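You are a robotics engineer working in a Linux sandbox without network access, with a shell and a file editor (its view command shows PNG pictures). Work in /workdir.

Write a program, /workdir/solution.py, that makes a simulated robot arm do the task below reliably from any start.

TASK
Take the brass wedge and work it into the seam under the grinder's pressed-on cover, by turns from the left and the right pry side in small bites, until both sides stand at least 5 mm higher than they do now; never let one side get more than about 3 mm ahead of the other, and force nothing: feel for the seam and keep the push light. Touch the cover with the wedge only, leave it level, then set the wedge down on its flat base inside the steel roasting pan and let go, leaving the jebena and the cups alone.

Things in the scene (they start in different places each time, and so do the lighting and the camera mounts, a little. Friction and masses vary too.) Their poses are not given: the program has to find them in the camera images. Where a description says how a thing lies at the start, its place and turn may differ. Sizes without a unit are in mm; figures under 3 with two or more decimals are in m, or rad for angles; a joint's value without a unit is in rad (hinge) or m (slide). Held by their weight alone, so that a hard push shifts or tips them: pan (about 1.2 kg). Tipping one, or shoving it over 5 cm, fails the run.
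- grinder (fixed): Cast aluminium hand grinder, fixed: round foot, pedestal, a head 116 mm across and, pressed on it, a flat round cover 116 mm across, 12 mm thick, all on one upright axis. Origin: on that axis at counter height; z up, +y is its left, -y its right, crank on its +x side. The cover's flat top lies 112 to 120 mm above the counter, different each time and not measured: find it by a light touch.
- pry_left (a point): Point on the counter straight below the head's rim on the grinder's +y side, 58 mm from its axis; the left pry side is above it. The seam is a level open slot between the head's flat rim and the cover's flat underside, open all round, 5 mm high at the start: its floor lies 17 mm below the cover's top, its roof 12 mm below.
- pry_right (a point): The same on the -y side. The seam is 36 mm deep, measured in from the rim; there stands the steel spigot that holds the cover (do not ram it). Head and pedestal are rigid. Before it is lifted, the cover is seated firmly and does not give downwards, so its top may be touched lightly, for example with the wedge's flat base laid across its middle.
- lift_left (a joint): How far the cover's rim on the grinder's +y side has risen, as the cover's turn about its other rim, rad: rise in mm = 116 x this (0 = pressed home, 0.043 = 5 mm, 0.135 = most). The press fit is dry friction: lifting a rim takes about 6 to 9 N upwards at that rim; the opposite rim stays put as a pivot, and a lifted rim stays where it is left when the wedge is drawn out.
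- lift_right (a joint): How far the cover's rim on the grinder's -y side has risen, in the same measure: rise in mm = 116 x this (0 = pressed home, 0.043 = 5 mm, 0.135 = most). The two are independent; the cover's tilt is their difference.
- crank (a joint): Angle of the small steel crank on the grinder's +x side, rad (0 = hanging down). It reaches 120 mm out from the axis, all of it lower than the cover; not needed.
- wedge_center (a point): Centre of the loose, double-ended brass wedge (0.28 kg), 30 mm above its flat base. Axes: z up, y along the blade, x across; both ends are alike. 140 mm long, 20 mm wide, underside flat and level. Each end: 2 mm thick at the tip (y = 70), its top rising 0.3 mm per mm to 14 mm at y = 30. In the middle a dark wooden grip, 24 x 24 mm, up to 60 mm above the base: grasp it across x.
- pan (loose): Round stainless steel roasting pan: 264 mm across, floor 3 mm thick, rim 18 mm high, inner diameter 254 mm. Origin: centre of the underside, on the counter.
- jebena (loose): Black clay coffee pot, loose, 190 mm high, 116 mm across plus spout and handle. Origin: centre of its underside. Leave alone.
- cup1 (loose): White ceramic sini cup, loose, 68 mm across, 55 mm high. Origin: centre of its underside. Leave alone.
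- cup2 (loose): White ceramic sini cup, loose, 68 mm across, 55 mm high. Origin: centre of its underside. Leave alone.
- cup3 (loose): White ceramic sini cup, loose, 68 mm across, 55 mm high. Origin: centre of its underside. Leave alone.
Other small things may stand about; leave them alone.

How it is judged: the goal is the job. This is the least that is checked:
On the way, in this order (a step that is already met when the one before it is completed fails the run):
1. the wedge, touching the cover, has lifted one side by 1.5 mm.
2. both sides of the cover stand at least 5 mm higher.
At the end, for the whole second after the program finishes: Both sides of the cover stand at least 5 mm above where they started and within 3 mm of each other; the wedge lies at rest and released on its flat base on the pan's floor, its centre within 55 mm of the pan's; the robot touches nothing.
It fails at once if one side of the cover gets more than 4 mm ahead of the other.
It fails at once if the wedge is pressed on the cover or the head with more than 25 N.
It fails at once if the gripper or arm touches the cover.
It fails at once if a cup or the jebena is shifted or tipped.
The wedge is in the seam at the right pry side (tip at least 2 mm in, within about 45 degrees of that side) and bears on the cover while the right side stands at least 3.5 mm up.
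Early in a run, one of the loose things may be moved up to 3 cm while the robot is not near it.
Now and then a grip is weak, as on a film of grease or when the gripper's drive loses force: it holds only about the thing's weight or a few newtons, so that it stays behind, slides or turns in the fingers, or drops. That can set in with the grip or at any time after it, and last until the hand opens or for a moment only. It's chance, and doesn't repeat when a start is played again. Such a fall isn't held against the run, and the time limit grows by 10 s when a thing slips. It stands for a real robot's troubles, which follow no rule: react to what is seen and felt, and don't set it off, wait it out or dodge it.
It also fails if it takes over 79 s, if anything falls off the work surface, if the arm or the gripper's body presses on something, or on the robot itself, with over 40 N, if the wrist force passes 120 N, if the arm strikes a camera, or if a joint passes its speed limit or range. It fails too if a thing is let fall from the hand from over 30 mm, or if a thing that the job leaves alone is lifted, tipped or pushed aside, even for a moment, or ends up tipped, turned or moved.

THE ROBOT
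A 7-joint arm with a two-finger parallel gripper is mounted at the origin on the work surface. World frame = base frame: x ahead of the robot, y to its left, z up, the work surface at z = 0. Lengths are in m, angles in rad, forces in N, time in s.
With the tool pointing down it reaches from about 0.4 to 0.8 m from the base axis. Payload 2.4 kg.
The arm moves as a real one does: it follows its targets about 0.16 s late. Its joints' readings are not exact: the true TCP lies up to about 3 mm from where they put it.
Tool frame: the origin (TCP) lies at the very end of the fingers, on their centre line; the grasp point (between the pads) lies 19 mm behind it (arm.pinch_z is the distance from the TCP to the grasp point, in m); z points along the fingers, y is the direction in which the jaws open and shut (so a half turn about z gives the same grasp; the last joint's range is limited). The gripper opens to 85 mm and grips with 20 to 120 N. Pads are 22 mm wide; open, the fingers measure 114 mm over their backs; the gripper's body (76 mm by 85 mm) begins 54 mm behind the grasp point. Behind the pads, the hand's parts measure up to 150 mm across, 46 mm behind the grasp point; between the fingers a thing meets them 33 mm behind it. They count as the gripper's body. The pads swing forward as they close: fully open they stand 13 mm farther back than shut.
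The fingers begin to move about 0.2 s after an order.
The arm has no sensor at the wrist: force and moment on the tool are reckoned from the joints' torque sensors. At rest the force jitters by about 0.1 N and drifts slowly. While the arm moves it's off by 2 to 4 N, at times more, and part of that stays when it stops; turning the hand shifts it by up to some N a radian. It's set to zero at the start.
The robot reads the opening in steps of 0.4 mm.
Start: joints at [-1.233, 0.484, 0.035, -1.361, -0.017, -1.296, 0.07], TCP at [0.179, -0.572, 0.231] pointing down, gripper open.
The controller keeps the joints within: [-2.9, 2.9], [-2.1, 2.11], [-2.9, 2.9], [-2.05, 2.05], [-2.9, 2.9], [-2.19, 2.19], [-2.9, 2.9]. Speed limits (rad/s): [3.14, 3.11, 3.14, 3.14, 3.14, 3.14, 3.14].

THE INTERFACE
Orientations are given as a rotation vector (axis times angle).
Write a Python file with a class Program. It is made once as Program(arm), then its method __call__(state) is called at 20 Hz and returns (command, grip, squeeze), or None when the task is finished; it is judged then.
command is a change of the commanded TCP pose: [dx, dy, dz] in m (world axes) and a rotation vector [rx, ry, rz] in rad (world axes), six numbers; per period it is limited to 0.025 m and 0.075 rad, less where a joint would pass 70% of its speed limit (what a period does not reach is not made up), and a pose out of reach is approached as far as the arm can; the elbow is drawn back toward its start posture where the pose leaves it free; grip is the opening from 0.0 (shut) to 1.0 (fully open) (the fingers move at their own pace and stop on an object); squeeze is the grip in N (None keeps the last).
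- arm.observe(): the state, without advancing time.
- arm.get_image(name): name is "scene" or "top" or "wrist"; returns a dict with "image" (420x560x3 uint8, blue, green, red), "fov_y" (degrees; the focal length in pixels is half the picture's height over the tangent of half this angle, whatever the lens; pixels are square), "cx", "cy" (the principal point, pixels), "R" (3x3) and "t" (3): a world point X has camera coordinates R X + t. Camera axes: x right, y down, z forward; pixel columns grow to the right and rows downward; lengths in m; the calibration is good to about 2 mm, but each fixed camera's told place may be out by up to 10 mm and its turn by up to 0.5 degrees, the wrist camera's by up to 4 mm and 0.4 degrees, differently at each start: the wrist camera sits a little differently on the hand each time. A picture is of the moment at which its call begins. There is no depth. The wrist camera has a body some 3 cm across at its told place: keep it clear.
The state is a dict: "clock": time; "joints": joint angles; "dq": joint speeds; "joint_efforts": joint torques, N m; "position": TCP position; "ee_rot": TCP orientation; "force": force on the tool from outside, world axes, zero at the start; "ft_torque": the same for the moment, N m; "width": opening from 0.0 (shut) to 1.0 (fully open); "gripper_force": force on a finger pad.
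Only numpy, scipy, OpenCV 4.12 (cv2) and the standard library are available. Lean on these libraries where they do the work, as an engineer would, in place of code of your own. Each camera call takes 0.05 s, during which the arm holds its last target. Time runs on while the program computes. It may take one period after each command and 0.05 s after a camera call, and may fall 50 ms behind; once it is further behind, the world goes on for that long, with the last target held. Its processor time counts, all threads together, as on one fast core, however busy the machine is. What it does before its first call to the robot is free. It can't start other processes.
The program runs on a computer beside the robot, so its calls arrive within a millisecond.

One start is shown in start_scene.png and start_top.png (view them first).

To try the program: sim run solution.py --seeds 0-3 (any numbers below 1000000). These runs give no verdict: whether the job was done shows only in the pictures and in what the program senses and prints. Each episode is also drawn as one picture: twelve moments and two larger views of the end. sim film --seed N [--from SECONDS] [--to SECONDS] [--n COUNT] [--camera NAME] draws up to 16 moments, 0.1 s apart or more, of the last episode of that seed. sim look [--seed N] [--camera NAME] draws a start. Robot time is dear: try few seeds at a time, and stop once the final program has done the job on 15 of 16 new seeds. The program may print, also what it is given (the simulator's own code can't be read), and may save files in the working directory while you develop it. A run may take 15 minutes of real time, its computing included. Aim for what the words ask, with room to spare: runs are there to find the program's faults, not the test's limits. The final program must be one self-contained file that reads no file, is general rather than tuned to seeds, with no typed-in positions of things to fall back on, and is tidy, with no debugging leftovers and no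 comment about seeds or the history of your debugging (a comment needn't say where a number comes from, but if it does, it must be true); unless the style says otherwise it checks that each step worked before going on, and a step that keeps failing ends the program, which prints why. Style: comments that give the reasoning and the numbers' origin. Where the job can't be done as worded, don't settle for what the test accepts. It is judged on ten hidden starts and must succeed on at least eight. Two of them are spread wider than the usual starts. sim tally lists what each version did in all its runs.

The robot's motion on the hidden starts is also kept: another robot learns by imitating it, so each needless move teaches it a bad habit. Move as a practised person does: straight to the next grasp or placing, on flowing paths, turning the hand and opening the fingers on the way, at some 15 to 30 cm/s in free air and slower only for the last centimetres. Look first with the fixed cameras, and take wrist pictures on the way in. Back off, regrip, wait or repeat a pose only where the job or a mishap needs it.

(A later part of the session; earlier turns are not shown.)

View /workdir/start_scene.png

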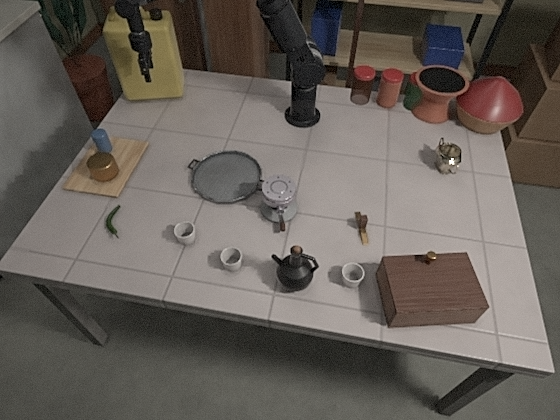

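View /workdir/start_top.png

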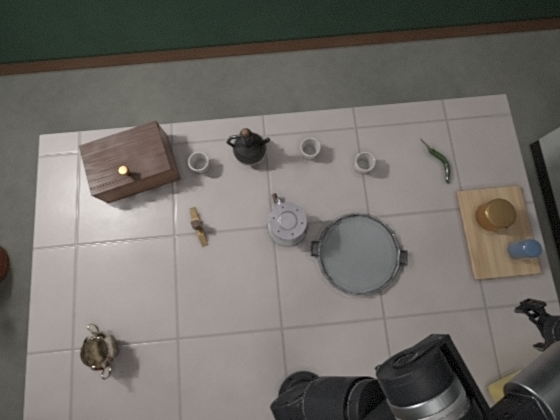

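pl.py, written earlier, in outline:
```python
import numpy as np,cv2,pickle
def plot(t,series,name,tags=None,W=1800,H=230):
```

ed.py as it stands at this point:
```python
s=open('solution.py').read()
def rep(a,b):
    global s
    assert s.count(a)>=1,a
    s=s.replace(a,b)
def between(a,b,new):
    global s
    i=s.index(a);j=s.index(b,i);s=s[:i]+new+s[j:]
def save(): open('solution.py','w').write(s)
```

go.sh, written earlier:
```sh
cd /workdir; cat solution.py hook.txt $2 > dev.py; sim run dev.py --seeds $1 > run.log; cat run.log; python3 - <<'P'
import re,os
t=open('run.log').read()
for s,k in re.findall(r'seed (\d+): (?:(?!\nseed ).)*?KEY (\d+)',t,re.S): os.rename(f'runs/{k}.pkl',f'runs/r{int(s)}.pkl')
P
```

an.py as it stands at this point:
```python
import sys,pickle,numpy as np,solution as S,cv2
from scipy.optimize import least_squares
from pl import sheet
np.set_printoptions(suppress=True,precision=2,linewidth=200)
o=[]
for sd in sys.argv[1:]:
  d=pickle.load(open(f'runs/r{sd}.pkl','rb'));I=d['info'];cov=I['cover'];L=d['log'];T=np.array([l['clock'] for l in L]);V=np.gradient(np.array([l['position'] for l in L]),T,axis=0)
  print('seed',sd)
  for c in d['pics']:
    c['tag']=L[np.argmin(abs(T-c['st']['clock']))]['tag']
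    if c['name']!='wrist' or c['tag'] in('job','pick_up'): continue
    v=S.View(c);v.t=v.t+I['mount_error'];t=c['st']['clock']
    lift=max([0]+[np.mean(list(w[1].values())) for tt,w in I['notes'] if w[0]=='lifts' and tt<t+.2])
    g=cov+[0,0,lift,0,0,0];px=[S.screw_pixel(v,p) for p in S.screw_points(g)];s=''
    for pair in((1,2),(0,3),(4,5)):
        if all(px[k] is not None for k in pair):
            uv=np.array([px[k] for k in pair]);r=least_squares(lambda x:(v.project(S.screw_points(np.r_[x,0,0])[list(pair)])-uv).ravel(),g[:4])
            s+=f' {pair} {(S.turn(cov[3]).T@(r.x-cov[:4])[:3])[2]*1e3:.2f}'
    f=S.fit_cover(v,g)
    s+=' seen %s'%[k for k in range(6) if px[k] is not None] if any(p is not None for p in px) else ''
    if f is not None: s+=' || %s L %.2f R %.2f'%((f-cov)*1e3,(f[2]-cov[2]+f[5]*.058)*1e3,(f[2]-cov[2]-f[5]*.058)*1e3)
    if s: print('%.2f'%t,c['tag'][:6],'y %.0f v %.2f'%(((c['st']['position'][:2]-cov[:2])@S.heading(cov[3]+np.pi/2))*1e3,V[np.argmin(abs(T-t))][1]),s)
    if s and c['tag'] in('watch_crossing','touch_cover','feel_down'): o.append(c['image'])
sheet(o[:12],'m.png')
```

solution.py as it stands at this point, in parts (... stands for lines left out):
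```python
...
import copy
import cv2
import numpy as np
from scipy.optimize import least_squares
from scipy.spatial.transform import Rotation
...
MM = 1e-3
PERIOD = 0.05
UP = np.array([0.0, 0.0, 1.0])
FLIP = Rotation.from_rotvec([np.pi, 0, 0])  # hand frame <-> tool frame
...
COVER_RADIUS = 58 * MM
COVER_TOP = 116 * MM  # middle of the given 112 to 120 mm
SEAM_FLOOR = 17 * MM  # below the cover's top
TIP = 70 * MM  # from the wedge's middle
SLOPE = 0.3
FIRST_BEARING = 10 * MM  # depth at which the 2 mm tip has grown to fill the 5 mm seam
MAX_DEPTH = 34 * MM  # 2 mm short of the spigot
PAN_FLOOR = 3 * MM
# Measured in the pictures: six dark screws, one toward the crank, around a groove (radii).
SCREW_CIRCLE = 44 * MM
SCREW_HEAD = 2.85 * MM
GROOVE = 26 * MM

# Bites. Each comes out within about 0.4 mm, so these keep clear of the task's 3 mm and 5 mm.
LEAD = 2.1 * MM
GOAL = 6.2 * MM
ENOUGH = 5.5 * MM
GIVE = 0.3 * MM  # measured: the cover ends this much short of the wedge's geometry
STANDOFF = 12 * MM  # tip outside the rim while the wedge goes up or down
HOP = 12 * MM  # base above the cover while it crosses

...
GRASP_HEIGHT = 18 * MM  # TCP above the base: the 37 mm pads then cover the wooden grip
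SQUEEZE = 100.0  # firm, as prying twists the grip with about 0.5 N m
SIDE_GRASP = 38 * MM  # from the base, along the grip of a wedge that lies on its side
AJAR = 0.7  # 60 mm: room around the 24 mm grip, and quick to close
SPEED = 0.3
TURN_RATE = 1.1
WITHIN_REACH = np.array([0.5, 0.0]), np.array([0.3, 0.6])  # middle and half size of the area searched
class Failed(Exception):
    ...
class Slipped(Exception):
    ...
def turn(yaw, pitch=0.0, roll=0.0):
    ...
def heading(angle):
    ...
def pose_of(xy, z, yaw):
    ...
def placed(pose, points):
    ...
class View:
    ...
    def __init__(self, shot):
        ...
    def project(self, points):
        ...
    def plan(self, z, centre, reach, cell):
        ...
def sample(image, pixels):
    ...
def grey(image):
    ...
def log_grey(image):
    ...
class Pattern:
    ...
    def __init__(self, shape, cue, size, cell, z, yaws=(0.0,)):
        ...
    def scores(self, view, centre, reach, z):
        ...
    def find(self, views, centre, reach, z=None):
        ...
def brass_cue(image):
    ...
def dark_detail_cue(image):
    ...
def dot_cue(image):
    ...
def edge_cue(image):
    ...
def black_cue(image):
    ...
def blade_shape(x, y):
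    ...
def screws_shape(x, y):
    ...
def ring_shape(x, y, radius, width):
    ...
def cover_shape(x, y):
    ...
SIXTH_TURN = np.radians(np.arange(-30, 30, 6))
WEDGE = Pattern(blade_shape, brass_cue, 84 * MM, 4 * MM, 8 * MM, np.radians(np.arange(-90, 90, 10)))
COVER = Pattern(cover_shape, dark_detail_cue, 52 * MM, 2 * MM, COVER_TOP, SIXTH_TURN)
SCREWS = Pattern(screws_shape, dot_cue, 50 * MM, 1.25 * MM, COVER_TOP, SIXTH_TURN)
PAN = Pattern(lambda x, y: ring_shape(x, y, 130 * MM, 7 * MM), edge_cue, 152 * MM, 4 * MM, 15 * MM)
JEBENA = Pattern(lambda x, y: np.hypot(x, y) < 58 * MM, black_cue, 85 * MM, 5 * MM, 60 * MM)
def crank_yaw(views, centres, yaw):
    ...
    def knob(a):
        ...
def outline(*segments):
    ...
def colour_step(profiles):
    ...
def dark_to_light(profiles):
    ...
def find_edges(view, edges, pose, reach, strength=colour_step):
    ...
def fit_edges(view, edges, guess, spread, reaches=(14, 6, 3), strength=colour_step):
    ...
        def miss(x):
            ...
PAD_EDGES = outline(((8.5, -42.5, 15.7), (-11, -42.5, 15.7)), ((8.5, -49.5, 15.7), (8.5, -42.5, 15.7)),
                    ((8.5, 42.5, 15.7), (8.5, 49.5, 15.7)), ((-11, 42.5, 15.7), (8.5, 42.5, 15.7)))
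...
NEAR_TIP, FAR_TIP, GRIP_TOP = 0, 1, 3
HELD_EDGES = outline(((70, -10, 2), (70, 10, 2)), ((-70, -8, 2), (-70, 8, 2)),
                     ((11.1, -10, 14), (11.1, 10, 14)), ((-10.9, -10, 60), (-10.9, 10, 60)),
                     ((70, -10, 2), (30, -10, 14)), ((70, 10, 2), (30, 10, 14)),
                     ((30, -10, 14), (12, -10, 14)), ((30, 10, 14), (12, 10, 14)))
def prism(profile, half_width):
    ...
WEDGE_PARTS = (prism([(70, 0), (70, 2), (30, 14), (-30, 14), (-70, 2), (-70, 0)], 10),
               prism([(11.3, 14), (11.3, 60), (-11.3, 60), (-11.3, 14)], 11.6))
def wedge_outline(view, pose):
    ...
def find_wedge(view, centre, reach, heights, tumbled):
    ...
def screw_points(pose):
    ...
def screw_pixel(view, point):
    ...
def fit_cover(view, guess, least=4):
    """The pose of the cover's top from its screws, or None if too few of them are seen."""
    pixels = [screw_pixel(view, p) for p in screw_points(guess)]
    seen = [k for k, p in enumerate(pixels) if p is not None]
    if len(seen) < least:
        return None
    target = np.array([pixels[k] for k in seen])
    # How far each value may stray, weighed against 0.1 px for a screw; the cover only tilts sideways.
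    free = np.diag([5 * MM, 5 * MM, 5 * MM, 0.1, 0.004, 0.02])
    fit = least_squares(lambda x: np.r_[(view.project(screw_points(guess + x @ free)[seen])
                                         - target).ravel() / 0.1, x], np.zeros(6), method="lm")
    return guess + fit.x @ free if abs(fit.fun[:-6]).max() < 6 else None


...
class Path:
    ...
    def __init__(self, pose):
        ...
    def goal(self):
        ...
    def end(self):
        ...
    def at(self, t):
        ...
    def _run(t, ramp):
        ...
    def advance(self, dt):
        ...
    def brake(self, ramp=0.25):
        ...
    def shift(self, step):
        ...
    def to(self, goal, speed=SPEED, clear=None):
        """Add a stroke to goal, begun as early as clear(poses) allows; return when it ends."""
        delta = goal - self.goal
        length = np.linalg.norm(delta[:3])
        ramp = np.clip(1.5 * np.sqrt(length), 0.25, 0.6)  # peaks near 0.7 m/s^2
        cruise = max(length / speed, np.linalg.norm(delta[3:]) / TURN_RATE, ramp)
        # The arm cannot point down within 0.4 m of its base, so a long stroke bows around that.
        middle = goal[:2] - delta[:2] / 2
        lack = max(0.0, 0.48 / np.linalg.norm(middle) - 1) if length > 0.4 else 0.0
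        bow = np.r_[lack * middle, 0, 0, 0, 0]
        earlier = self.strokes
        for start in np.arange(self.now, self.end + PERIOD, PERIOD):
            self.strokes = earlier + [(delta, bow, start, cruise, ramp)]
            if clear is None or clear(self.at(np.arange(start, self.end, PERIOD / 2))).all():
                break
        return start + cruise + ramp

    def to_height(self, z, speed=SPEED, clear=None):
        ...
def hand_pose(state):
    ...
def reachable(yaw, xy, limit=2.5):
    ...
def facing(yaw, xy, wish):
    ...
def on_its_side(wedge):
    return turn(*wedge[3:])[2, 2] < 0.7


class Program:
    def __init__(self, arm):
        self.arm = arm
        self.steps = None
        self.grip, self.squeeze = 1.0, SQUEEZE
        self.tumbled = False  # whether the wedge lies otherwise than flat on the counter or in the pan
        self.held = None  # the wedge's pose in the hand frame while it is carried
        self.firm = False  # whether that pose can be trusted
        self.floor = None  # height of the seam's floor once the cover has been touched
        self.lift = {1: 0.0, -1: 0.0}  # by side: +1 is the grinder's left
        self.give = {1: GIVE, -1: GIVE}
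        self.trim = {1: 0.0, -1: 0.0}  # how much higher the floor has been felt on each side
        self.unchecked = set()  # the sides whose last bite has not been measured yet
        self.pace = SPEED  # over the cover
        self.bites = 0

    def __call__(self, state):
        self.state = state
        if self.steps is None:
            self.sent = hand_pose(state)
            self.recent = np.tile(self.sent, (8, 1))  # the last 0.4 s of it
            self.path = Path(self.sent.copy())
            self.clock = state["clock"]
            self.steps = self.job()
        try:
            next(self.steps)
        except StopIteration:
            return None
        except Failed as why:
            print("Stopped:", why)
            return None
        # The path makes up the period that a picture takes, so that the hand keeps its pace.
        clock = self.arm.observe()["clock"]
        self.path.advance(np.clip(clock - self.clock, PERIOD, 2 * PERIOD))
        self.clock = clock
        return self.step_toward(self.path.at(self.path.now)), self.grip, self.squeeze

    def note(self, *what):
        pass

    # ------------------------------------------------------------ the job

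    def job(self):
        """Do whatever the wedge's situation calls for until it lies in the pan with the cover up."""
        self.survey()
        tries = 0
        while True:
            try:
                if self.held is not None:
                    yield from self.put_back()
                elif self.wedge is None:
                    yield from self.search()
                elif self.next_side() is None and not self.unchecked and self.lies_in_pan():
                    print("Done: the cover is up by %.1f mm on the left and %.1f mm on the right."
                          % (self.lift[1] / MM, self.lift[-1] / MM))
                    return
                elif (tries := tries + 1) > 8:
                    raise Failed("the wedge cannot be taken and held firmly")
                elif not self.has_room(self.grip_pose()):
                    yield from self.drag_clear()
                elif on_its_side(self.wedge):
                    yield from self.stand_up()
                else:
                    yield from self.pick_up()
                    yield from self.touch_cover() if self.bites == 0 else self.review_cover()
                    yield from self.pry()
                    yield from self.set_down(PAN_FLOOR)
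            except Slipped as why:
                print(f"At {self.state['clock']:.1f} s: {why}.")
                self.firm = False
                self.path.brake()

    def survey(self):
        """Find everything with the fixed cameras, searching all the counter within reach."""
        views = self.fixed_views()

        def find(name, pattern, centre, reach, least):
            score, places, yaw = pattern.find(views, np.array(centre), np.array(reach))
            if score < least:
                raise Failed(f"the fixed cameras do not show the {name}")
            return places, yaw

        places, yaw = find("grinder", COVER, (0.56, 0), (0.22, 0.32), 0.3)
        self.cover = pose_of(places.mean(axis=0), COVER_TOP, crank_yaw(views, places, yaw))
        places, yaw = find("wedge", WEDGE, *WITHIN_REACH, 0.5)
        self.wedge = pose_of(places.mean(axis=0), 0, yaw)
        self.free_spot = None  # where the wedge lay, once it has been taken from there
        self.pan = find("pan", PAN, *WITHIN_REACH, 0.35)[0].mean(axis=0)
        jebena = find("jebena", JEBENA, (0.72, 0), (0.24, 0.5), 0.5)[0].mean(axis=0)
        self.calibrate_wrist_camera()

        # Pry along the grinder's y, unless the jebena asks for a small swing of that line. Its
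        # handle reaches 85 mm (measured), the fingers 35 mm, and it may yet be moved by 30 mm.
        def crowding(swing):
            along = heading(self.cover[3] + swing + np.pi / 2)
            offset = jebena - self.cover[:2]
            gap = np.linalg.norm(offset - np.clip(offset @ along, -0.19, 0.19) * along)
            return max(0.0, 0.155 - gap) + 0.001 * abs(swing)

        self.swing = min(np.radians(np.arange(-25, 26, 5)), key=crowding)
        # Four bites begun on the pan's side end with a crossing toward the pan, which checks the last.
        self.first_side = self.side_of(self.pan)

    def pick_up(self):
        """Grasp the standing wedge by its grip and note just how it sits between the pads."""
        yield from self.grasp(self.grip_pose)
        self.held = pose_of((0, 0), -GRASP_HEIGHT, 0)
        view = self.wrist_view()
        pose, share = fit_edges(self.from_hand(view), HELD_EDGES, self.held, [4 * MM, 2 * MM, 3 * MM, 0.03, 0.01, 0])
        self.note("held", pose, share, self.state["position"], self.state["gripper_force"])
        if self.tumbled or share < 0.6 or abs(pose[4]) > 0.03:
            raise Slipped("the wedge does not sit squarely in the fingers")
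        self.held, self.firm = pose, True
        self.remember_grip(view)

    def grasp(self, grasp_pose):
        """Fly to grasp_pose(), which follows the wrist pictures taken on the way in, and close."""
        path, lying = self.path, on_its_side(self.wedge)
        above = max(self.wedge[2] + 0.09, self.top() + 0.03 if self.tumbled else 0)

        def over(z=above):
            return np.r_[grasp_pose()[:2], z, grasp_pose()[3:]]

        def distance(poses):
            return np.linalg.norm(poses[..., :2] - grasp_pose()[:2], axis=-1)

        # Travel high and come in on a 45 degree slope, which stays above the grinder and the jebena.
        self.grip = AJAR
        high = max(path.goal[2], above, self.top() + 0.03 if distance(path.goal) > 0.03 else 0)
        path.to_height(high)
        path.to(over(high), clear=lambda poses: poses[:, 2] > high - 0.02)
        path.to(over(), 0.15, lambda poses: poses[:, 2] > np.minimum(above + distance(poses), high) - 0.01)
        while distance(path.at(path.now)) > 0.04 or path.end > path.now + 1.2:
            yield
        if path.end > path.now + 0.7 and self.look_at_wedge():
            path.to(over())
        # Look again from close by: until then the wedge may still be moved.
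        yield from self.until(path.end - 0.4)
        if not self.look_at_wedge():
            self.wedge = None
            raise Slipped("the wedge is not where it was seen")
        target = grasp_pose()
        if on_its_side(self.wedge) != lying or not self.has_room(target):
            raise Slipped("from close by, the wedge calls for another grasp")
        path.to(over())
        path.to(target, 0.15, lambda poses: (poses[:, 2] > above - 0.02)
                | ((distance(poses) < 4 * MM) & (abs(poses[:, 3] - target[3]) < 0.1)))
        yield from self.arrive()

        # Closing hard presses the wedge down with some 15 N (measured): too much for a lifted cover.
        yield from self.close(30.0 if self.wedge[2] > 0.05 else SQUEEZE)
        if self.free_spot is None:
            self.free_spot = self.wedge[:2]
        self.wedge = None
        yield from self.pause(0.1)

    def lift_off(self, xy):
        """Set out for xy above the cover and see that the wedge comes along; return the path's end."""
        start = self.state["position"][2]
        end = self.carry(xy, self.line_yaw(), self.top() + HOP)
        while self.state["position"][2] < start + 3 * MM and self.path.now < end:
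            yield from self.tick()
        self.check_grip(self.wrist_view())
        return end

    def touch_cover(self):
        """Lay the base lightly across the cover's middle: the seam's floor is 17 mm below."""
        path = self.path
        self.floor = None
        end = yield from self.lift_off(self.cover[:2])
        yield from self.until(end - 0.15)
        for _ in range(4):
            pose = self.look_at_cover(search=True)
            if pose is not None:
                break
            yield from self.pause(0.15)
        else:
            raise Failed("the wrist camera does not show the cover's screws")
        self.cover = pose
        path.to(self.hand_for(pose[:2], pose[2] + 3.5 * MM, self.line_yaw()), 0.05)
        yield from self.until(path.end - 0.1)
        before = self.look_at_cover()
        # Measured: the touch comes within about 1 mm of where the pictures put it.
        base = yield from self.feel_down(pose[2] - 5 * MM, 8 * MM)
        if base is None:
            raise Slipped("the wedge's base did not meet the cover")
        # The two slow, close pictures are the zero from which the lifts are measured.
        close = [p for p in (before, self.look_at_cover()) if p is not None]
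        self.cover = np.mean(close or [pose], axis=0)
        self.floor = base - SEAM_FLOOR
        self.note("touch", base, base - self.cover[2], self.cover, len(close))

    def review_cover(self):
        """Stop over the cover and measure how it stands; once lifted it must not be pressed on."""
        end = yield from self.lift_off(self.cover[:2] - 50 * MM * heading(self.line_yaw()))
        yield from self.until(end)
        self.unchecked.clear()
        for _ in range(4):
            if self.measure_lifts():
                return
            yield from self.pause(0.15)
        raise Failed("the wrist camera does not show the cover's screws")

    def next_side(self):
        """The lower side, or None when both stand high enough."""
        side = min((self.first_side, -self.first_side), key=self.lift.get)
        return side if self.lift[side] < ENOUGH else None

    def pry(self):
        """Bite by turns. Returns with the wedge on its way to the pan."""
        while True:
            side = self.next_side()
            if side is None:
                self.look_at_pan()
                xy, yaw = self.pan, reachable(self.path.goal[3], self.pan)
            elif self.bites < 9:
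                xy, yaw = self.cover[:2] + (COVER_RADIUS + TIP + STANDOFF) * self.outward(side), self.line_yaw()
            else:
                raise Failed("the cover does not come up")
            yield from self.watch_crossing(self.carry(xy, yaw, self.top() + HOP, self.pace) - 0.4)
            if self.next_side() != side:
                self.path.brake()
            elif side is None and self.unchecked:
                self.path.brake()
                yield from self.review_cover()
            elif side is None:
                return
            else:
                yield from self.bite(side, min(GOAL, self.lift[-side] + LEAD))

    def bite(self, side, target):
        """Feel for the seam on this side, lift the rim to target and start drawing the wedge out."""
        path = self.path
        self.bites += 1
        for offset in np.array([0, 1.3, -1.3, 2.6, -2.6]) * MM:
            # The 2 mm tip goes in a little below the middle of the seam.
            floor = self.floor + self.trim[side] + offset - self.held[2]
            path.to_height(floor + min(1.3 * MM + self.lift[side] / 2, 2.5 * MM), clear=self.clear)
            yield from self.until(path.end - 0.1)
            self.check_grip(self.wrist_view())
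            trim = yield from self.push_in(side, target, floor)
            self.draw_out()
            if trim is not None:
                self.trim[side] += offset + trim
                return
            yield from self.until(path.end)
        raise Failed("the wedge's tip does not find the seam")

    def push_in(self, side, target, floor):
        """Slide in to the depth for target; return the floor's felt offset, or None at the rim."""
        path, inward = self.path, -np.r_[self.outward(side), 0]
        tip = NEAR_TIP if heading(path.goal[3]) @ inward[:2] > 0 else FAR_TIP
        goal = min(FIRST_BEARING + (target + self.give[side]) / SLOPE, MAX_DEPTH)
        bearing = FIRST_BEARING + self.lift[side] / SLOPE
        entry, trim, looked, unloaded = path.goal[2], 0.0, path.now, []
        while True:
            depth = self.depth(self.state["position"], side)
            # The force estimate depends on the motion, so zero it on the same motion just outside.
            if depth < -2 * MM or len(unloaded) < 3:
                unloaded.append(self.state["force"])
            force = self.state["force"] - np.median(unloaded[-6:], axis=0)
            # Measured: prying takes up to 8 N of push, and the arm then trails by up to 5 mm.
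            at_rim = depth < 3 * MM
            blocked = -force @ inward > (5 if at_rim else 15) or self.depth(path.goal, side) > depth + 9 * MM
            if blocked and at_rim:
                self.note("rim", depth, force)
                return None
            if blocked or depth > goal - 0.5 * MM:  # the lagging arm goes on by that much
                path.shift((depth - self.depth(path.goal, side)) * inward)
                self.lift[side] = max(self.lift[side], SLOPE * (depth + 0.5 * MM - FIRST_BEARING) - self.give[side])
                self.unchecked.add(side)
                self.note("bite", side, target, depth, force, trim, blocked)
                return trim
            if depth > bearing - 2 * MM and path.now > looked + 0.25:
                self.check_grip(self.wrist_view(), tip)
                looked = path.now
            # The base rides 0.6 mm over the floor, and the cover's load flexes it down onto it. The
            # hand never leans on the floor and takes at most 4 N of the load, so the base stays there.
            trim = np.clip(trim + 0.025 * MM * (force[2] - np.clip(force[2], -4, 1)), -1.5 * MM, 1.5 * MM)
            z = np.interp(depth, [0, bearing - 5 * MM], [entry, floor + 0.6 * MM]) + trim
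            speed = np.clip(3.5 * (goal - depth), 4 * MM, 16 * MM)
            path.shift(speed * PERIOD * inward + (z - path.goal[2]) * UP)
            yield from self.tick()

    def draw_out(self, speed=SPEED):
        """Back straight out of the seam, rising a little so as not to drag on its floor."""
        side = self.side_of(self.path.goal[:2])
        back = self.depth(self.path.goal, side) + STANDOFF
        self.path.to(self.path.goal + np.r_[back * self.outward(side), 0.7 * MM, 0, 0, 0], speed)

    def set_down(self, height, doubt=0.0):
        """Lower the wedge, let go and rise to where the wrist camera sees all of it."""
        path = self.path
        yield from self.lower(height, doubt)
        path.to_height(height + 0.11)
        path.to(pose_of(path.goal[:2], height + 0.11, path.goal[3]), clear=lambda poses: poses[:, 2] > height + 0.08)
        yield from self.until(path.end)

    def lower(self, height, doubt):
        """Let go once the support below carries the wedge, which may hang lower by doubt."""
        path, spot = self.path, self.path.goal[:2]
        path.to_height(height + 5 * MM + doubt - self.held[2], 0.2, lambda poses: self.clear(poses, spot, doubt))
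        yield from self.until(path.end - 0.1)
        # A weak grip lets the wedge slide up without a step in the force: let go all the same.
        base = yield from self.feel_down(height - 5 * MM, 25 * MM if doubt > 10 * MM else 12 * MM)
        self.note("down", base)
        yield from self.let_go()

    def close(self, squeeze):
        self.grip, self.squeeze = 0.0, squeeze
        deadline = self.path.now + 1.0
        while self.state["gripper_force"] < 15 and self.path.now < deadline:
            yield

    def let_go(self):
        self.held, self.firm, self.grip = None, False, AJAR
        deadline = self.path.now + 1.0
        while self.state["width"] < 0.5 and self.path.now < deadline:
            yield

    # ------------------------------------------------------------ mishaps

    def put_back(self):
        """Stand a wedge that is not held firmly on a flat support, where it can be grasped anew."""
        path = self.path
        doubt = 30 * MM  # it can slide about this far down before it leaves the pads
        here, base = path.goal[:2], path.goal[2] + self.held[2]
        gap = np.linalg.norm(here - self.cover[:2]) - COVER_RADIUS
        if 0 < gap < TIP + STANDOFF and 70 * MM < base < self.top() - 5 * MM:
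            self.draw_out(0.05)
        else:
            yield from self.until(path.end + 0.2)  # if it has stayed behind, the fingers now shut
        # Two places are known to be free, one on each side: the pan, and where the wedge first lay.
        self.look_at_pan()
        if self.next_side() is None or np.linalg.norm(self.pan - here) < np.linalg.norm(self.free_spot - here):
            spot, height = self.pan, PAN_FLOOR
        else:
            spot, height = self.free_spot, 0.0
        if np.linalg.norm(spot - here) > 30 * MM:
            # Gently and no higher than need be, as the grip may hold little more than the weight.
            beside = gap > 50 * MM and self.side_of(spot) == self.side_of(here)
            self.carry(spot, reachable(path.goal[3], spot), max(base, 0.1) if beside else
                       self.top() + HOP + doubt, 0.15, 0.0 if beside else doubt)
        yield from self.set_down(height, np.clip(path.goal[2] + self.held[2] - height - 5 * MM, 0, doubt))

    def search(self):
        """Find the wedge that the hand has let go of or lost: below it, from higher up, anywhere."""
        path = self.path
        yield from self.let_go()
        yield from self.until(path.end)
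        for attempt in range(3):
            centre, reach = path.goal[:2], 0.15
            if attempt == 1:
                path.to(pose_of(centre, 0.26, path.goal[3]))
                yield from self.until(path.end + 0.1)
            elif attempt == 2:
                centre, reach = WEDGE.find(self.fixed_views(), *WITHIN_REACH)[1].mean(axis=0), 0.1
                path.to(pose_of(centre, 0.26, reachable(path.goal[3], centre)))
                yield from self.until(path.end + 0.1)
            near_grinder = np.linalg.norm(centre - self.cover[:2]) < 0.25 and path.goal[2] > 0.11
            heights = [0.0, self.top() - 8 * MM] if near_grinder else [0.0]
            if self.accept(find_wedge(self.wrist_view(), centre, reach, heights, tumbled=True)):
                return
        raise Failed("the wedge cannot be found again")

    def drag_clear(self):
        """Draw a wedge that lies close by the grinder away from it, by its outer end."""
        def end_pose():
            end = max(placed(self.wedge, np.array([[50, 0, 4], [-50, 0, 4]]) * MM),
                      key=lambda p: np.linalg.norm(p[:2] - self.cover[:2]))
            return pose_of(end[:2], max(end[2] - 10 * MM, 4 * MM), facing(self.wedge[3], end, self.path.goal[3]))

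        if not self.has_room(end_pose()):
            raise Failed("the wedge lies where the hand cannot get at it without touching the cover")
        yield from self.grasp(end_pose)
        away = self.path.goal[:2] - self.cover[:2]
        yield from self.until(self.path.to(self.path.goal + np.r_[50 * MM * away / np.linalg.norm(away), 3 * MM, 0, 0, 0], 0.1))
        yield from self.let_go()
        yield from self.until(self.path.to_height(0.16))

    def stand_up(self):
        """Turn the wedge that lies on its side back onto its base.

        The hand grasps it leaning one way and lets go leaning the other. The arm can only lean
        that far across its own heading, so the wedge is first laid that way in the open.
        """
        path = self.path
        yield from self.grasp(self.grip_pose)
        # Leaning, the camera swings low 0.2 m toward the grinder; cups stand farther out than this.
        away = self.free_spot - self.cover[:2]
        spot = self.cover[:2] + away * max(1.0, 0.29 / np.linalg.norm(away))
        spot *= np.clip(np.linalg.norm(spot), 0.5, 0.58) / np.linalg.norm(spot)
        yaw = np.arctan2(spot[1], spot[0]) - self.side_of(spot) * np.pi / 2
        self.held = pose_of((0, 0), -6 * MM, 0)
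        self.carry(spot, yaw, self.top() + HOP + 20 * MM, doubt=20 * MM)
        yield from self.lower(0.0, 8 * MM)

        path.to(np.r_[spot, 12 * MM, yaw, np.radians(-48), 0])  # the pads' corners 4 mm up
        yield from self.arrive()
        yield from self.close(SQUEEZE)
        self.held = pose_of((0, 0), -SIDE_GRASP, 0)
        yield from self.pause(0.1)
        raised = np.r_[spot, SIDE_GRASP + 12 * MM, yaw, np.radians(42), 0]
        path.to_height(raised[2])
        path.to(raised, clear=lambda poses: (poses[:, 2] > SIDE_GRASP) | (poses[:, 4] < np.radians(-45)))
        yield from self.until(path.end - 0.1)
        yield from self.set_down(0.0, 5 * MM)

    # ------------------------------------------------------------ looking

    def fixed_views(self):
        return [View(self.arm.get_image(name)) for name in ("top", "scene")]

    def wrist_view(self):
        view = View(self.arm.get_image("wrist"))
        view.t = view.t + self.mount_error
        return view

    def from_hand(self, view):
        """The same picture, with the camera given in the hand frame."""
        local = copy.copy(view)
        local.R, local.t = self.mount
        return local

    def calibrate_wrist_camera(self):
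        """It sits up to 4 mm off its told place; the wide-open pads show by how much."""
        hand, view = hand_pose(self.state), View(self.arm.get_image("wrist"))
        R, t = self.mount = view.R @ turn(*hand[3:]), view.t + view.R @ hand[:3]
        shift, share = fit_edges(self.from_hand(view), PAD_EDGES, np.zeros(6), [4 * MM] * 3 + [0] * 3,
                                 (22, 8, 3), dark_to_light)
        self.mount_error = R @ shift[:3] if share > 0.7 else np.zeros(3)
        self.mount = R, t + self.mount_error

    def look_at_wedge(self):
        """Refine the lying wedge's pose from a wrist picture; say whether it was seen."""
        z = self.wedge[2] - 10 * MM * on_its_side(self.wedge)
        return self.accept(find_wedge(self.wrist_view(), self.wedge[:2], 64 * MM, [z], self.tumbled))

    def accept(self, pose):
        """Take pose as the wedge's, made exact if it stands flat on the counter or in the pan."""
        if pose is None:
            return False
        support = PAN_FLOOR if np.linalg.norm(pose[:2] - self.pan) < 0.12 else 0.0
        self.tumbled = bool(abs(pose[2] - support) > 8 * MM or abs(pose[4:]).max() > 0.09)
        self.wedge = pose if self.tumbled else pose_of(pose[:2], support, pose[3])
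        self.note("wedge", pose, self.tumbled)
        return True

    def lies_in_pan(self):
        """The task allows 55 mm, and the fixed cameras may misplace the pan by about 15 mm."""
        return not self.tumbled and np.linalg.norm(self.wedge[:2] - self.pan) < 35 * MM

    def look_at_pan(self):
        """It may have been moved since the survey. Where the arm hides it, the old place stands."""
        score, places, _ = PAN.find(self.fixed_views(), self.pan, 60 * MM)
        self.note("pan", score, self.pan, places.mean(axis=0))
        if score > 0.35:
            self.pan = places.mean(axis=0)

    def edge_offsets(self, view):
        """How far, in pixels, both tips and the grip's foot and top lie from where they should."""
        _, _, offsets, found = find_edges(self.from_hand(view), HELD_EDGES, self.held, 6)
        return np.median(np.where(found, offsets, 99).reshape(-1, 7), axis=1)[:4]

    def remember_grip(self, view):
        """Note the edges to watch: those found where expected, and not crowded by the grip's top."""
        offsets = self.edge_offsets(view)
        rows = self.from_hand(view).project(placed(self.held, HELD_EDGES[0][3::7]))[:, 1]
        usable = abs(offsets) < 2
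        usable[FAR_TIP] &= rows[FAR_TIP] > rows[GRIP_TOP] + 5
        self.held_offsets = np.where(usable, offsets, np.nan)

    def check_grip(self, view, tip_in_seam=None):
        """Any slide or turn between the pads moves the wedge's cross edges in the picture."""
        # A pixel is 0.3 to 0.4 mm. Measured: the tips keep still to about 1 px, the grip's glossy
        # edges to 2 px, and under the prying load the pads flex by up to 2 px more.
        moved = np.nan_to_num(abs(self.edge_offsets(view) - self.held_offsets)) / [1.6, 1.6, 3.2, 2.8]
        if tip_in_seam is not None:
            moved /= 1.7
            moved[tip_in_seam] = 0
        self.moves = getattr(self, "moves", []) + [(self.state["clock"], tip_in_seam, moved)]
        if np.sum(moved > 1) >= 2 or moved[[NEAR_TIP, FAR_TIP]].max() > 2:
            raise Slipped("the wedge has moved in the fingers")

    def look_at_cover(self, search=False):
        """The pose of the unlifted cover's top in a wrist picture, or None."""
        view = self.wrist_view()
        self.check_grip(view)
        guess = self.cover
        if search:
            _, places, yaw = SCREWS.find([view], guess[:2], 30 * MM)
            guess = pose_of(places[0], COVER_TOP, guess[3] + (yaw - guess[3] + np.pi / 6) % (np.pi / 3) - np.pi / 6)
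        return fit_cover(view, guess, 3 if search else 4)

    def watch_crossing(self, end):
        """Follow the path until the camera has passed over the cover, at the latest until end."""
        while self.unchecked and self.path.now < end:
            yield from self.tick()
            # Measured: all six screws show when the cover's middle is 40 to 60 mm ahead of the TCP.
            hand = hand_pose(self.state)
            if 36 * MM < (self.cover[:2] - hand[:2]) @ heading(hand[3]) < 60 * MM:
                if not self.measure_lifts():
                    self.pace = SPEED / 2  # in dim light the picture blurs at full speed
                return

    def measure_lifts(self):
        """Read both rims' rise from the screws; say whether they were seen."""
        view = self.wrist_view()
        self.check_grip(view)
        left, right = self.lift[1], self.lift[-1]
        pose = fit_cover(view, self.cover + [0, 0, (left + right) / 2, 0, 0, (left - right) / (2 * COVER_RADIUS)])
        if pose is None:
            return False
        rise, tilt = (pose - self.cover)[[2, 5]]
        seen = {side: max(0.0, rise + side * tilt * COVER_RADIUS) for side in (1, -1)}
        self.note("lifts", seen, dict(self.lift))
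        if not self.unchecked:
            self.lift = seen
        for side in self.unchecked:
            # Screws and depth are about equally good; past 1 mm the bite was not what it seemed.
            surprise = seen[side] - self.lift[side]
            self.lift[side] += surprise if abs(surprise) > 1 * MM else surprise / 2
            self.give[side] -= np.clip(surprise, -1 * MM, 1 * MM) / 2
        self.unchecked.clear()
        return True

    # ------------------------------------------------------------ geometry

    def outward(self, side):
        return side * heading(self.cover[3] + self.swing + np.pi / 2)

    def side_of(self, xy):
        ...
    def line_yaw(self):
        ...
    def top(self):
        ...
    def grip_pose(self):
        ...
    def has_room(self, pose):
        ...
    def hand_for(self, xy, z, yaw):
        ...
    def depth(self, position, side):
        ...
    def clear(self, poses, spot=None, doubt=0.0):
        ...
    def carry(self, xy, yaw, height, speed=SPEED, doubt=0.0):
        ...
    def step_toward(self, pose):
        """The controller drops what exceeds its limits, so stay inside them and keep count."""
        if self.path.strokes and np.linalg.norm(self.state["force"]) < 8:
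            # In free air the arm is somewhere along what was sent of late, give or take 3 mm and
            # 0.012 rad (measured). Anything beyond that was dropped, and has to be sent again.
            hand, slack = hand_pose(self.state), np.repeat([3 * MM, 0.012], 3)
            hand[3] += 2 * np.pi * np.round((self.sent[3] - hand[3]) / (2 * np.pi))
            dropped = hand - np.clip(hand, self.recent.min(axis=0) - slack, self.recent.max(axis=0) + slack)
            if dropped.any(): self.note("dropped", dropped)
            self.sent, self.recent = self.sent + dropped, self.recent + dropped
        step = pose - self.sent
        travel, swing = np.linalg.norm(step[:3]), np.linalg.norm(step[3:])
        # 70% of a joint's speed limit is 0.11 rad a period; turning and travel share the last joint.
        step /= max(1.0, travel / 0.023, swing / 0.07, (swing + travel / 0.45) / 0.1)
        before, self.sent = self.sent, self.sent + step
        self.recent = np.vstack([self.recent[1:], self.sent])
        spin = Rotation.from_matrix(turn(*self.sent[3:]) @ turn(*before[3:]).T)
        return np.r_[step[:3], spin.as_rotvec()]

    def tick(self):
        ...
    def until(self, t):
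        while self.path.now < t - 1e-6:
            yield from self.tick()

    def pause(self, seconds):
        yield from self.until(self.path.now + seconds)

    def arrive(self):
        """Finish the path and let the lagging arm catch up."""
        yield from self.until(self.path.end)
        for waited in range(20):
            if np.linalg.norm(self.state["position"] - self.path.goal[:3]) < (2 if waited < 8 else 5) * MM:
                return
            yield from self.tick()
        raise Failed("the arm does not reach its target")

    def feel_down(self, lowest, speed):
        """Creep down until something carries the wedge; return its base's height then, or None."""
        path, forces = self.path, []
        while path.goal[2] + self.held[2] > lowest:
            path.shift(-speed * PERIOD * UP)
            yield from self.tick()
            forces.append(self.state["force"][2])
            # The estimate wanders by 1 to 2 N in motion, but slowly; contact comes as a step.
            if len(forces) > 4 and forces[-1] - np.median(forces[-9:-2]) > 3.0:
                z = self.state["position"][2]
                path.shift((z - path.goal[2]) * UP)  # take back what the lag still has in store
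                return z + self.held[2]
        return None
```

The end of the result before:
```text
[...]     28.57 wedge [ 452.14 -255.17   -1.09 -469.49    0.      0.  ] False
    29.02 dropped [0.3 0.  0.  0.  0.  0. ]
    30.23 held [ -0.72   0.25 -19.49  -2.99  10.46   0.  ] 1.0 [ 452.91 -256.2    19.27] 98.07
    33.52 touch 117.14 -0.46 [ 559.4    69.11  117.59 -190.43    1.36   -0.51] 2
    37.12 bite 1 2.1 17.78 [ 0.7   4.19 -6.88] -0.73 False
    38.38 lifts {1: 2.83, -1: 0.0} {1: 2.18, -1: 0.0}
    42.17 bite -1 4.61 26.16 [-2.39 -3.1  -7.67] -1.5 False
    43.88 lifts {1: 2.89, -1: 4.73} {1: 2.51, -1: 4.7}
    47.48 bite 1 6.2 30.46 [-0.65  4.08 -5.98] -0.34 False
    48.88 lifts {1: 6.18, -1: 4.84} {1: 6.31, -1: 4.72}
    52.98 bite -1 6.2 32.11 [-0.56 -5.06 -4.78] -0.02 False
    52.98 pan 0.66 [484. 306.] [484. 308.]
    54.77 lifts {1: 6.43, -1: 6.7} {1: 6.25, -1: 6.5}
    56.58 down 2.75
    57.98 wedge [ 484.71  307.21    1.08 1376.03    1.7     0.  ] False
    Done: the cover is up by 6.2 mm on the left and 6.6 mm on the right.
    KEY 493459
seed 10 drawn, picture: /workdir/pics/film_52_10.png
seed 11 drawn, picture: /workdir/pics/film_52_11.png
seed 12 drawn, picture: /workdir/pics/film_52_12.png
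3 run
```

```bash
cd /workdir; python3 an.py 11 | grep -v push_i; python3 - <<'E'
from pl import *
import solution as S
d=pickle.load(open('runs/r11.pkl','rb'));I=d['info'];o=[]
for t,z in((23.8,.0011),(29.2,.0033),(34.45,.0053),(41.65,.0062)):
    c=min((c for c in d['pics'] if c['name']=='wrist'),key=lambda c:abs(c['st']['clock']-t));v=S.View(c);v.t=v.t+I['mount_error']
    row=[]
    for p in S.screw_points(I['cover']+[0,0,z,0,0,0]):
        im=cv2.convertScaleAbs(v.plan(p[2],p[:2],.0076,.0001),alpha=1.6);row.append(im)
        px=S.screw_pixel(v,p)
        if px is not None:
            H=v.K@np.c_[v.R,v.t]@np.array([[1,0,0],[0,1,0],[0,0,p[2]],[0,0,1]]);q=np.linalg.solve(H,np.r_[px,1]);q=(q[:2]/q[2]-p[:2])/.0001+76;cv2.circle(im,tuple(q.astype(int)),28,(0,0,255))
    o+=row
sheet(o,'m.png',6)
E
```

View /workdir/m.png

```text
seed 11
17.20 touch_ y 7 v -0.12  (0, 3) 0.19 seen [0, 3, 5]
17.80 feel_d y -0 v 0.00  (0, 3) -0.29 (4, 5) -0.04 seen [0, 3, 4, 5] || [ 0.   -0.   -0.15  0.5   1.94 -0.44] L -0.48 R 0.18
18.80 bite y 0 v -0.00  (0, 3) 0.08 (4, 5) 0.28 seen [0, 3, 4, 5] || [-0.   -0.    0.17 -0.12 -0.33  0.65] L -0.10 R 0.44
23.80 bite y 52 v -0.28  (0, 3) 1.41 (4, 5) 0.78 seen [0, 3, 4, 5] || [-0.62 -2.87  1.24 -0.84 -1.75 20.81] L 2.15 R 0.34
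29.10 bite y 42 v 0.28  seen [5]
34.45 bite y 59 v -0.14  (1, 2) 5.74 (0, 3) 5.60 (4, 5) 5.12 seen [0, 1, 2, 3, 4, 5] || [-0.22 -1.65  5.8   0.96  4.19 32.67] L 7.39 R 4.21
41.65 lower y 37 v 0.15  (1, 2) 5.44 (4, 5) 5.29 seen [1, 2, 3, 4, 5] || [-0.22  1.66  6.38  1.85  5.25  2.67] L 6.22 R 6.53
```

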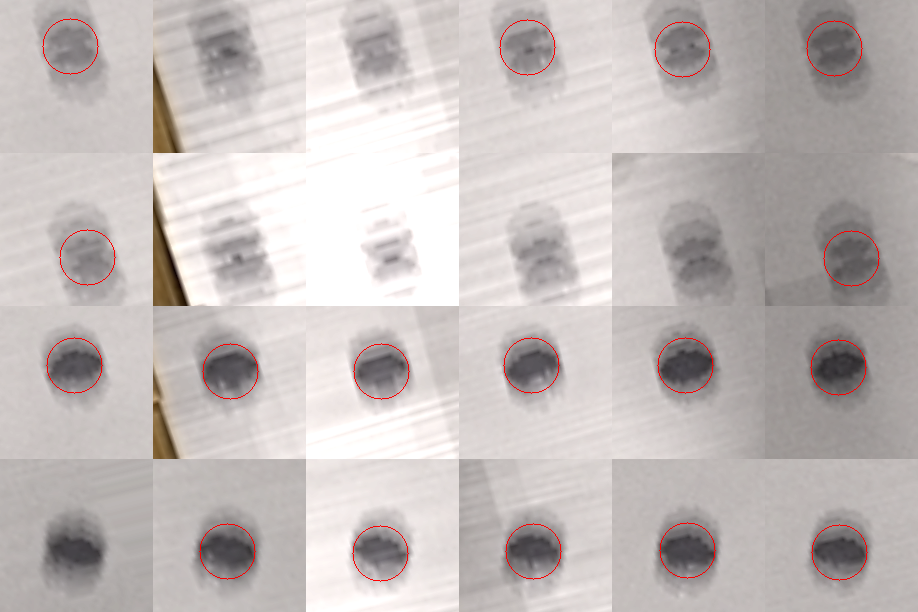

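```bash
cd /workdir; python3 - <<'E'
from ed import *
between("    def watch_crossing","    # ------------------------------------------------------------ geometry",'''    def read_lifts(self):
        """Both rims' rise as the screws show it and the error to expect of that, or None."""
        view = self.wrist_view()
        self.check_grip(view)
        left, right = self.lift[1], self.lift[-1]
        pose = fit_cover(view, self.cover + [0, 0, (left + right) / 2, 0, 0, (left - right) / (2 * COVER_RADIUS)])
        if pose is None:
            return None
        rise, tilt = (pose - self.cover)[[2, 5]]
        # In dim light the motion smears the picture, and the cover seems displaced by half the
        # smear. Measured: the rise is good to 0.3 mm when sharp and to 0.8 mm when 1.7 mm displaced.
        displaced = np.linalg.norm(pose[:2] - self.cover[:2])
        seen = {side: max(0.0, rise + side * tilt * COVER_RADIUS) for side in (1, -1)}
        self.note("lifts", seen, dict(self.lift), displaced)
        return seen, 0.3 * MM + 0.4 * max(0.0, displaced - 0.5 * MM)

    def check_bites(self, end):
        """Follow the path over the cover, at most until end; False if the screws belie the bites."""
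        while self.unchecked and self.path.now < end:
            yield from self.tick()
            # Measured: all six screws show when the cover's middle is 40 to 60 mm ahead of the TCP.
            hand = hand_pose(self.state)
            if not 36 * MM < (self.cover[:2] - hand[:2]) @ heading(hand[3]) < 60 * MM:
                continue
            seen, error = self.read_lifts() or (None, np.inf)
            if error > 1 * MM:
                self.pace = SPEED / 2  # for a sharper picture at the next crossing
                break
            spread = np.hypot(error, BITE_ERROR)
            if any(abs(seen[side] - self.lift[side]) > 2.5 * spread for side in self.unchecked):
                return False
            for side in self.unchecked:
                correction = (BITE_ERROR / spread) ** 2 * (seen[side] - self.lift[side])
                self.lift[side] += correction
                self.give[side] -= correction  # so that the next bite on this side comes out right
            self.unchecked.clear()
        return True

''')
between("        self.unchecked.clear()\n        for _ in range(4):","    def next_side",'''        for _ in range(4):
            yield from self.pause(0.15)
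            reading = self.read_lifts()
            if reading is not None:
                self.lift, self.unchecked = reading[0], set()
                return
        raise Failed("the wrist camera does not show the cover's screws")

''')
between("            yield from self.watch_crossing(self.carry","            elif side is None:\n                return",'''            agreed = yield from self.check_bites(self.carry(xy, yaw, self.top() + HOP, self.pace) - 0.4)
            if not agreed or (side is None and self.unchecked):
                self.path.brake()
                yield from self.review_cover()
            elif self.next_side() != side:
                self.path.brake()
''')
rep('''# Bites. Each comes out within about 0.4 mm, so these keep clear of the task's 3 mm and 5 mm.
''','''# Bites. Lead and goal keep three times a bite's error from the task's 3 mm and 5 mm.
BITE_ERROR = 0.3 * MM  # measured
''')
between("    def arrive","    def feel_down",'''    def arrive(self):
        """Finish the path and let the lagging arm catch up."""
        yield from self.until(self.path.end)
        yield from self.recount()
        for waited in range(20):
            if np.linalg.norm(self.state["position"] - self.path.goal[:3]) < (2 if waited < 8 else 5) * MM:
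                return
            yield from self.tick()
        raise Failed("the arm does not reach its target")

    def recount(self):
        """If steps were dropped, let the arm come to rest and remove what is left of the error."""
        if self.miscounted:
            yield from self.until(self.path.end + 0.5)
            goal, self.sent = self.path.goal, self.hand()
            self.path.base, self.recent[:], self.miscounted = self.sent.copy(), self.sent, False
            yield from self.until(self.path.to(goal))

    def hand(self):
        """The hand's measured pose, its yaw counted on like the path's."""
        pose = hand_pose(self.state)
        pose[3] += 2 * np.pi * np.round((self.sent[3] - pose[3]) / (2 * np.pi))
        return pose

''')
rep('''            hand, slack = hand_pose(self.state), np.repeat([3 * MM, 0.012], 3)
            hand[3] += 2 * np.pi * np.round((self.sent[3] - hand[3]) / (2 * np.pi))
''','''            hand, slack = self.hand(), np.repeat([3 * MM, 0.012], 3)
''')
rep('''            if dropped.any(): self.note("dropped", dropped)
''','''            if dropped.any() and not self.miscounted: self.note("dropped", dropped)
            self.miscounted |= dropped.any()
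''')
rep("        self.bites = 0\n","        self.bites = 0\n        self.miscounted = False  # whether the controller has dropped part of a step\n")
rep('''            yield from self.until(path.end - 0.1)
            self.check_grip(self.wrist_view())
            trim''','''            yield from self.until(path.end - 0.1)
            yield from self.recount()
            self.check_grip(self.wrist_view())
            trim''')
rep("lack = max(0.0, 0.48 / np.linalg.norm(middle) - 1) if length > 0.4 else 0.0","lack = max(0.0, (0.48 if length > 0.4 else 0.43) / np.linalg.norm(middle) - 1) * (np.linalg.norm(delta[:2]) > 0.15)")
rep("target).ravel() / 0.1, x]","target).ravel() / 0.1, x]")
save()
h=open('hook.txt').read().replace("'close',","'close', 'recount',");open('hook.txt','w').write(h)
E
sed -i "s/watch_crossing/check_bites/g" an.py f1.txt; bash go.sh 13-20 | grep -v " wedge \[\| pan 0"
```

```text
seed 13: ran (33.02 s, 0.12 s of it while the program computed)
  peaks (forces smoothed over 0.04 s; joint_speed as a share of its limit): {'wrist_N': 11.96, 'joint_speed': 0.2}
  printed:
    3.65 held [ -0.01   0.12 -18.56   1.31  -0.34   0.  ] 0.98 [ 427.33 -287.98   18.41] 98.2
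    7.05 touch 116.45 -0.6 [ 599.65   46.96  117.05 -139.78   -1.86    3.09] 2
    10.85 bite 1 2.1 18.52 [ 0.7   4.02 -6.84] -0.32 False
    12.40 lifts {1: 2.77, -1: 0.09} {1: 2.41, -1: 0.0} 0.24
    15.90 bite -1 4.69 26.19 [-0.04 -3.93 -1.15] -0.38 False
    17.25 lifts {1: 2.79, -1: 4.9} {1: 2.59, -1: 4.71} 0.22
    21.30 bite 1 6.2 31.1 [ 0.84  3.58 -4.85] -0.07 False
    23.00 lifts {1: 6.08, -1: 4.89} {1: 6.36, -1: 4.8} 0.29
    26.65 bite -1 6.2 31.54 [ 0.17 -4.4   2.99] 0.1 False
    28.10 lifts {1: 6.3, -1: 6.66} {1: 6.22, -1: 6.41} 0.23
    30.20 down 2.77
    Done: the cover is up by 6.2 mm on the left and 6.5 mm on the right.
    KEY 728799
seed 14: ran (38.15 s, 0.1 s of it while the program computed)
  peaks (forces smoothed over 0.04 s; joint_speed as a share of its limit): {'wrist_N': 12.13, 'joint_speed': 0.47}
  printed:
    3.45 held [  0.28   0.14 -18.81   0.76   2.9    0.  ] 1.0 [ 412.26 -364.15   18.41] 98.07
    At 3.6 s: the grip has gone slack.
    5.55 down None
    8.65 held [  0.52   0.15 -18.76   1.27   2.31   0.  ] 1.0 [ 411.87 -363.74   18.33] 98.09
    11.95 touch 117.37 -0.68 [621.7  -30.2  118.04 218.92   2.96  -2.48] 2
    15.80 bite 1 2.1 17.81 [-0.7   4.54  1.52] 0.21 False
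    17.05 lifts {1: 2.5, -1: 0.0} {1: 2.19, -1: 0.0} 0.3
    20.80 bite -1 4.45 25.38 [-0.15 -3.03 -4.32] -0.86 False
    22.45 lifts {1: 2.43, -1: 4.31} {1: 2.35, -1: 4.46} 0.2
    26.20 bite 1 6.2 30.7 [-1.28  5.26 -3.14] 0.0 False
    27.55 lifts {1: 6.59, -1: 4.44} {1: 6.22, -1: 4.39} 0.42
    31.65 bite -1 6.2 31.46 [ 1.3  -4.42  0.74] 0.01 False
    33.40 lifts {1: 6.61, -1: 6.28} {1: 6.4, -1: 6.21} 0.29
    35.30 down 2.48
    Done: the cover is up by 6.4 mm on the left and 6.2 mm on the right.
    KEY 602008
seed 15: ran (38.32 s, 0.12 s of it while the program computed)
  peaks (forces smoothed over 0.04 s; joint_speed as a share of its limit): {'wrist_N': 11.6, 'joint_speed': 0.16}
  printed:
    3.65 held [  0.78   0.19 -19.17   1.46   8.44   0.  ] 0.93 [ 467.18 -419.73   18.38] 97.86
    7.35 touch 116.92 -0.66 [ 618.81   46.08  117.58 -270.22    5.66   -6.07] 2
    11.15 bite 1 2.1 18.42 [ 0.05  3.97 -6.41] -0.36 False
    16.15 bite -1 4.48 25.56 [-0.53 -3.72 -4.08] -0.0 False
    22.35 bite 1 6.2 31.26 [ 1.33  2.28 -4.76] -0.03 False
    24.60 lifts {1: 5.15, -1: 5.42} {1: 6.23, -1: 4.52} 1.61
    28.55 bite -1 6.2 31.69 [-0.99 -4.42 -3.05] 0.0 False
    31.15 lifts {1: 5.8, -1: 6.49} {1: 6.08, -1: 6.48} 0.25
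    35.45 down 2.14
    Done: the cover is up by 5.8 mm on the left and 6.5 mm on the right.
    KEY 329619
seed 16: ran (32.97 s, 0.07 s of it while the program computed)
  peaks (forces smoothed over 0.04 s; joint_speed as a share of its limit): {'wrist_N': 12.24, 'joint_speed': 0.46}
  printed:
    3.60 held [  0.5    0.34 -18.5   -1.81   6.96   0.  ] 1.0 [ 397.71 -270.36   18.41] 98.15
    6.55 touch 118.79 -0.58 [ 496.09 -109.32  119.37  -88.41    6.86    1.18] 2
    10.45 bite 1 2.1 17.82 [ 1.1   6.43 -0.92] 0.22 False
    11.70 lifts {1: 2.25, -1: 0.0} {1: 2.2, -1: 0.0} 0.27
    15.45 bite -1 4.32 25.08 [-0.92 -5.11 -4.98] -1.11 False
    17.05 lifts {1: 2.22, -1: 4.32} {1: 2.22, -1: 4.38} 0.13
    20.95 bite 1 6.2 31.16 [ 1.08  5.68 -1.26] 0.0 False
    22.30 lifts {1: 6.27, -1: 4.49} {1: 6.22, -1: 4.35} 0.39
    26.45 bite -1 6.2 31.45 [-1.4  -6.05  0.53] 0.08 False
    28.20 lifts {1: 6.45, -1: 6.29} {1: 6.25, -1: 6.26} 0.3
    30.15 down 2.94
    Done: the cover is up by 6.2 mm on the left and 6.3 mm on the right.
    KEY 570036
seed 17: ran (33.59 s, 0.19 s of it while the program computed)
  peaks (forces smoothed over 0.04 s; joint_speed as a share of its limit): {'wrist_N': 11.07, 'joint_speed': 0.38}
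  printed:
    3.33 held [  0.53  -0.12 -18.56   1.9    4.47   0.  ] 1.0 [ 333.05 -359.17   18.36] 98.04
    6.72 touch 114.94 -0.71 [591.65 -35.98 115.65 -78.89   8.15  -4.82] 2
    10.57 bite 1 2.1 17.58 [-0.58  4.71 -0.14] 0.07 False
    11.82 lifts {1: 2.17, -1: 0.0} {1: 2.12, -1: 0.0} 0.22
    15.57 bite -1 4.24 24.91 [ 0.34 -3.16 -3.66] -1.14 False
    17.18 lifts {1: 2.15, -1: 3.95} {1: 2.14, -1: 4.32} 0.02
    21.07 bite 1 6.2 31.23 [-0.63  5.93  0.57] 0.0 False
    22.48 lifts {1: 6.27, -1: 3.88} {1: 6.24, -1: 4.14} 0.37
    26.68 bite -1 6.2 31.9 [ 1.34 -5.48  0.96] 0.06 False
    28.43 lifts {1: 6.21, -1: 6.02} {1: 6.26, -1: 6.23} 0.22
    30.73 down 2.46
    Done: the cover is up by 6.3 mm on the left and 6.1 mm on the right.
    KEY 269910
seed 18: ran (38.55 s, 0.15 s of it while the program computed)
  peaks (forces smoothed over 0.04 s; joint_speed as a share of its limit): {'wrist_N': 17.31, 'joint_speed': 0.52}
  printed:
    5.75 held [  0.56   0.14 -19.1   -1.44   3.42   0.  ] 1.0 [484.78 374.98  18.42] 97.9
    9.25 touch 116.71 -0.8 [ 444.15  -45.46  117.51 -250.33    2.77    0.27] 2
    12.90 bite -1 2.1 17.84 [-1.26 -5.3  -3.92] -0.0 False
    17.90 bite 1 4.3 25.22 [ 2.26  4.46 -4.16] -0.42 False
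    20.10 lifts {1: 4.38, -1: 2.07} {1: 4.42, -1: 2.2} 1.01
    24.10 bite -1 6.2 31.28 [-1.68 -4.62 -4.95] -0.1 False
    25.70 lifts {1: 4.55, -1: 6.1} {1: 4.41, -1: 6.2} 0.92
    30.35 bite 1 6.2 31.32 [ 1.83  4.81 -1.13] 0.0 False
    32.60 lifts {1: 5.92, -1: 6.12} {1: 6.24, -1: 6.17} 1.01
    35.70 down 2.49
    Done: the cover is up by 6.2 mm on the left and 6.2 mm on the right.
    KEY 021861
seed 19: ran (39.73 s, 0.07 s of it while the program computed)
  peaks (forces smoothed over 0.04 s; joint_speed as a share of its limit): {'wrist_N': 18.61, 'joint_speed': 0.22}
  printed:
    5.60 held [ -0.56   0.04 -19.06  -4.07  -6.95   0.  ] 0.8 [571.92 312.21  18.41] 98.09
    8.95 touch 117.81 -0.49 [ 516.53  -68.32  118.29 -265.91    5.1    -4.82] 2
    12.70 bite -1 2.1 17.73 [-0.2  -5.38 -3.  ] 0.0 False
    17.80 bite 1 4.27 25.27 [ 0.2   5.01 -3.85] 0.0 False
    24.15 bite -1 6.2 31.27 [-1.   -4.81 -4.43] -0.02 False
    30.45 bite 1 6.2 31.36 [ 1.47  3.9  -4.4 ] -0.09 False
    32.85 lifts {1: 6.64, -1: 7.03} {1: 6.26, -1: 6.23} 0.13
    36.90 down 2.61
    Done: the cover is up by 6.6 mm on the left and 7.0 mm on the right.
    KEY 051846
seed 20: ran (54.68 s, 0.07 s of it while the program computed)
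  peaks (forces smoothed over 0.04 s; joint_speed as a share of its limit): {'wrist_N': 16.06, 'joint_speed': 0.21}
  printed:
    5.55 held [  0.49   0.1  -18.61  -0.11   5.45   0.  ] 0.82 [367.33 339.01  18.43] 98.26
    8.85 touch 112.1 -0.8 [604.3   90.11 112.9   17.62   0.48   6.83] 0
    At 12.2 s: the wedge has moved in the fingers.
    17.35 down 3.17
    20.40 held [  0.14   0.09 -19.28  -0.47   8.15   0.  ] 1.0 [ 470.09 -267.8    21.6 ] 98.83
    At 20.6 s: the grip has gone slack.
    23.10 down None
    26.20 held [  0.36   0.07 -19.17  -0.39   8.47   0.  ] 1.0 [ 469.77 -267.51   21.62] 98.97
    28.65 lifts {1: 0.0, -1: 0.0} {1: 0.0, -1: 0.0} 0.28
    32.15 bite -1 2.1 17.57 [ 2.46 -4.7  -7.56] -0.54 False
    33.70 lifts {1: 0.0, -1: 2.19} {1: 0.0, -1: 2.12} 0.29
    37.20 bite 1 4.26 24.75 [-2.22  5.5  -0.47] 0.0 False
    38.50 lifts {1: 4.19, -1: 2.23} {1: 4.28, -1: 2.16} 0.34
    42.55 bite -1 6.2 31.71 [ 2.9  -5.12 -5.03] -0.14 False
    44.25 lifts {1: 4.29, -1: 6.24} {1: 4.23, -1: 6.4} 0.25
    48.05 bite 1 6.2 31.63 [-1.61  4.69 -0.77] 0.0 False
    49.55 lifts {1: 6.1, -1: 6.59} {1: 6.3, -1: 6.32} 0.15
    51.85 down 2.48
    Done: the cover is up by 6.2 mm on the left and 6.3 mm on the right.
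    KEY 612154
seed 13 drawn, picture: /workdir/pics/film_60_13.png
seed 14 drawn, picture: /workdir/pics/film_60_14.png
seed 15 drawn, picture: /workdir/pics/film_60_15.png
seed 16 drawn, picture: /workdir/pics/film_60_16.png
seed 17 drawn, picture: /workdir/pics/film_60_17.png
seed 18 drawn, picture: /workdir/pics/film_60_18.png
seed 19 drawn, picture: /workdir/pics/film_60_19.png
seed 20 drawn, picture: /workdir/pics/film_60_20.png
8 run
```

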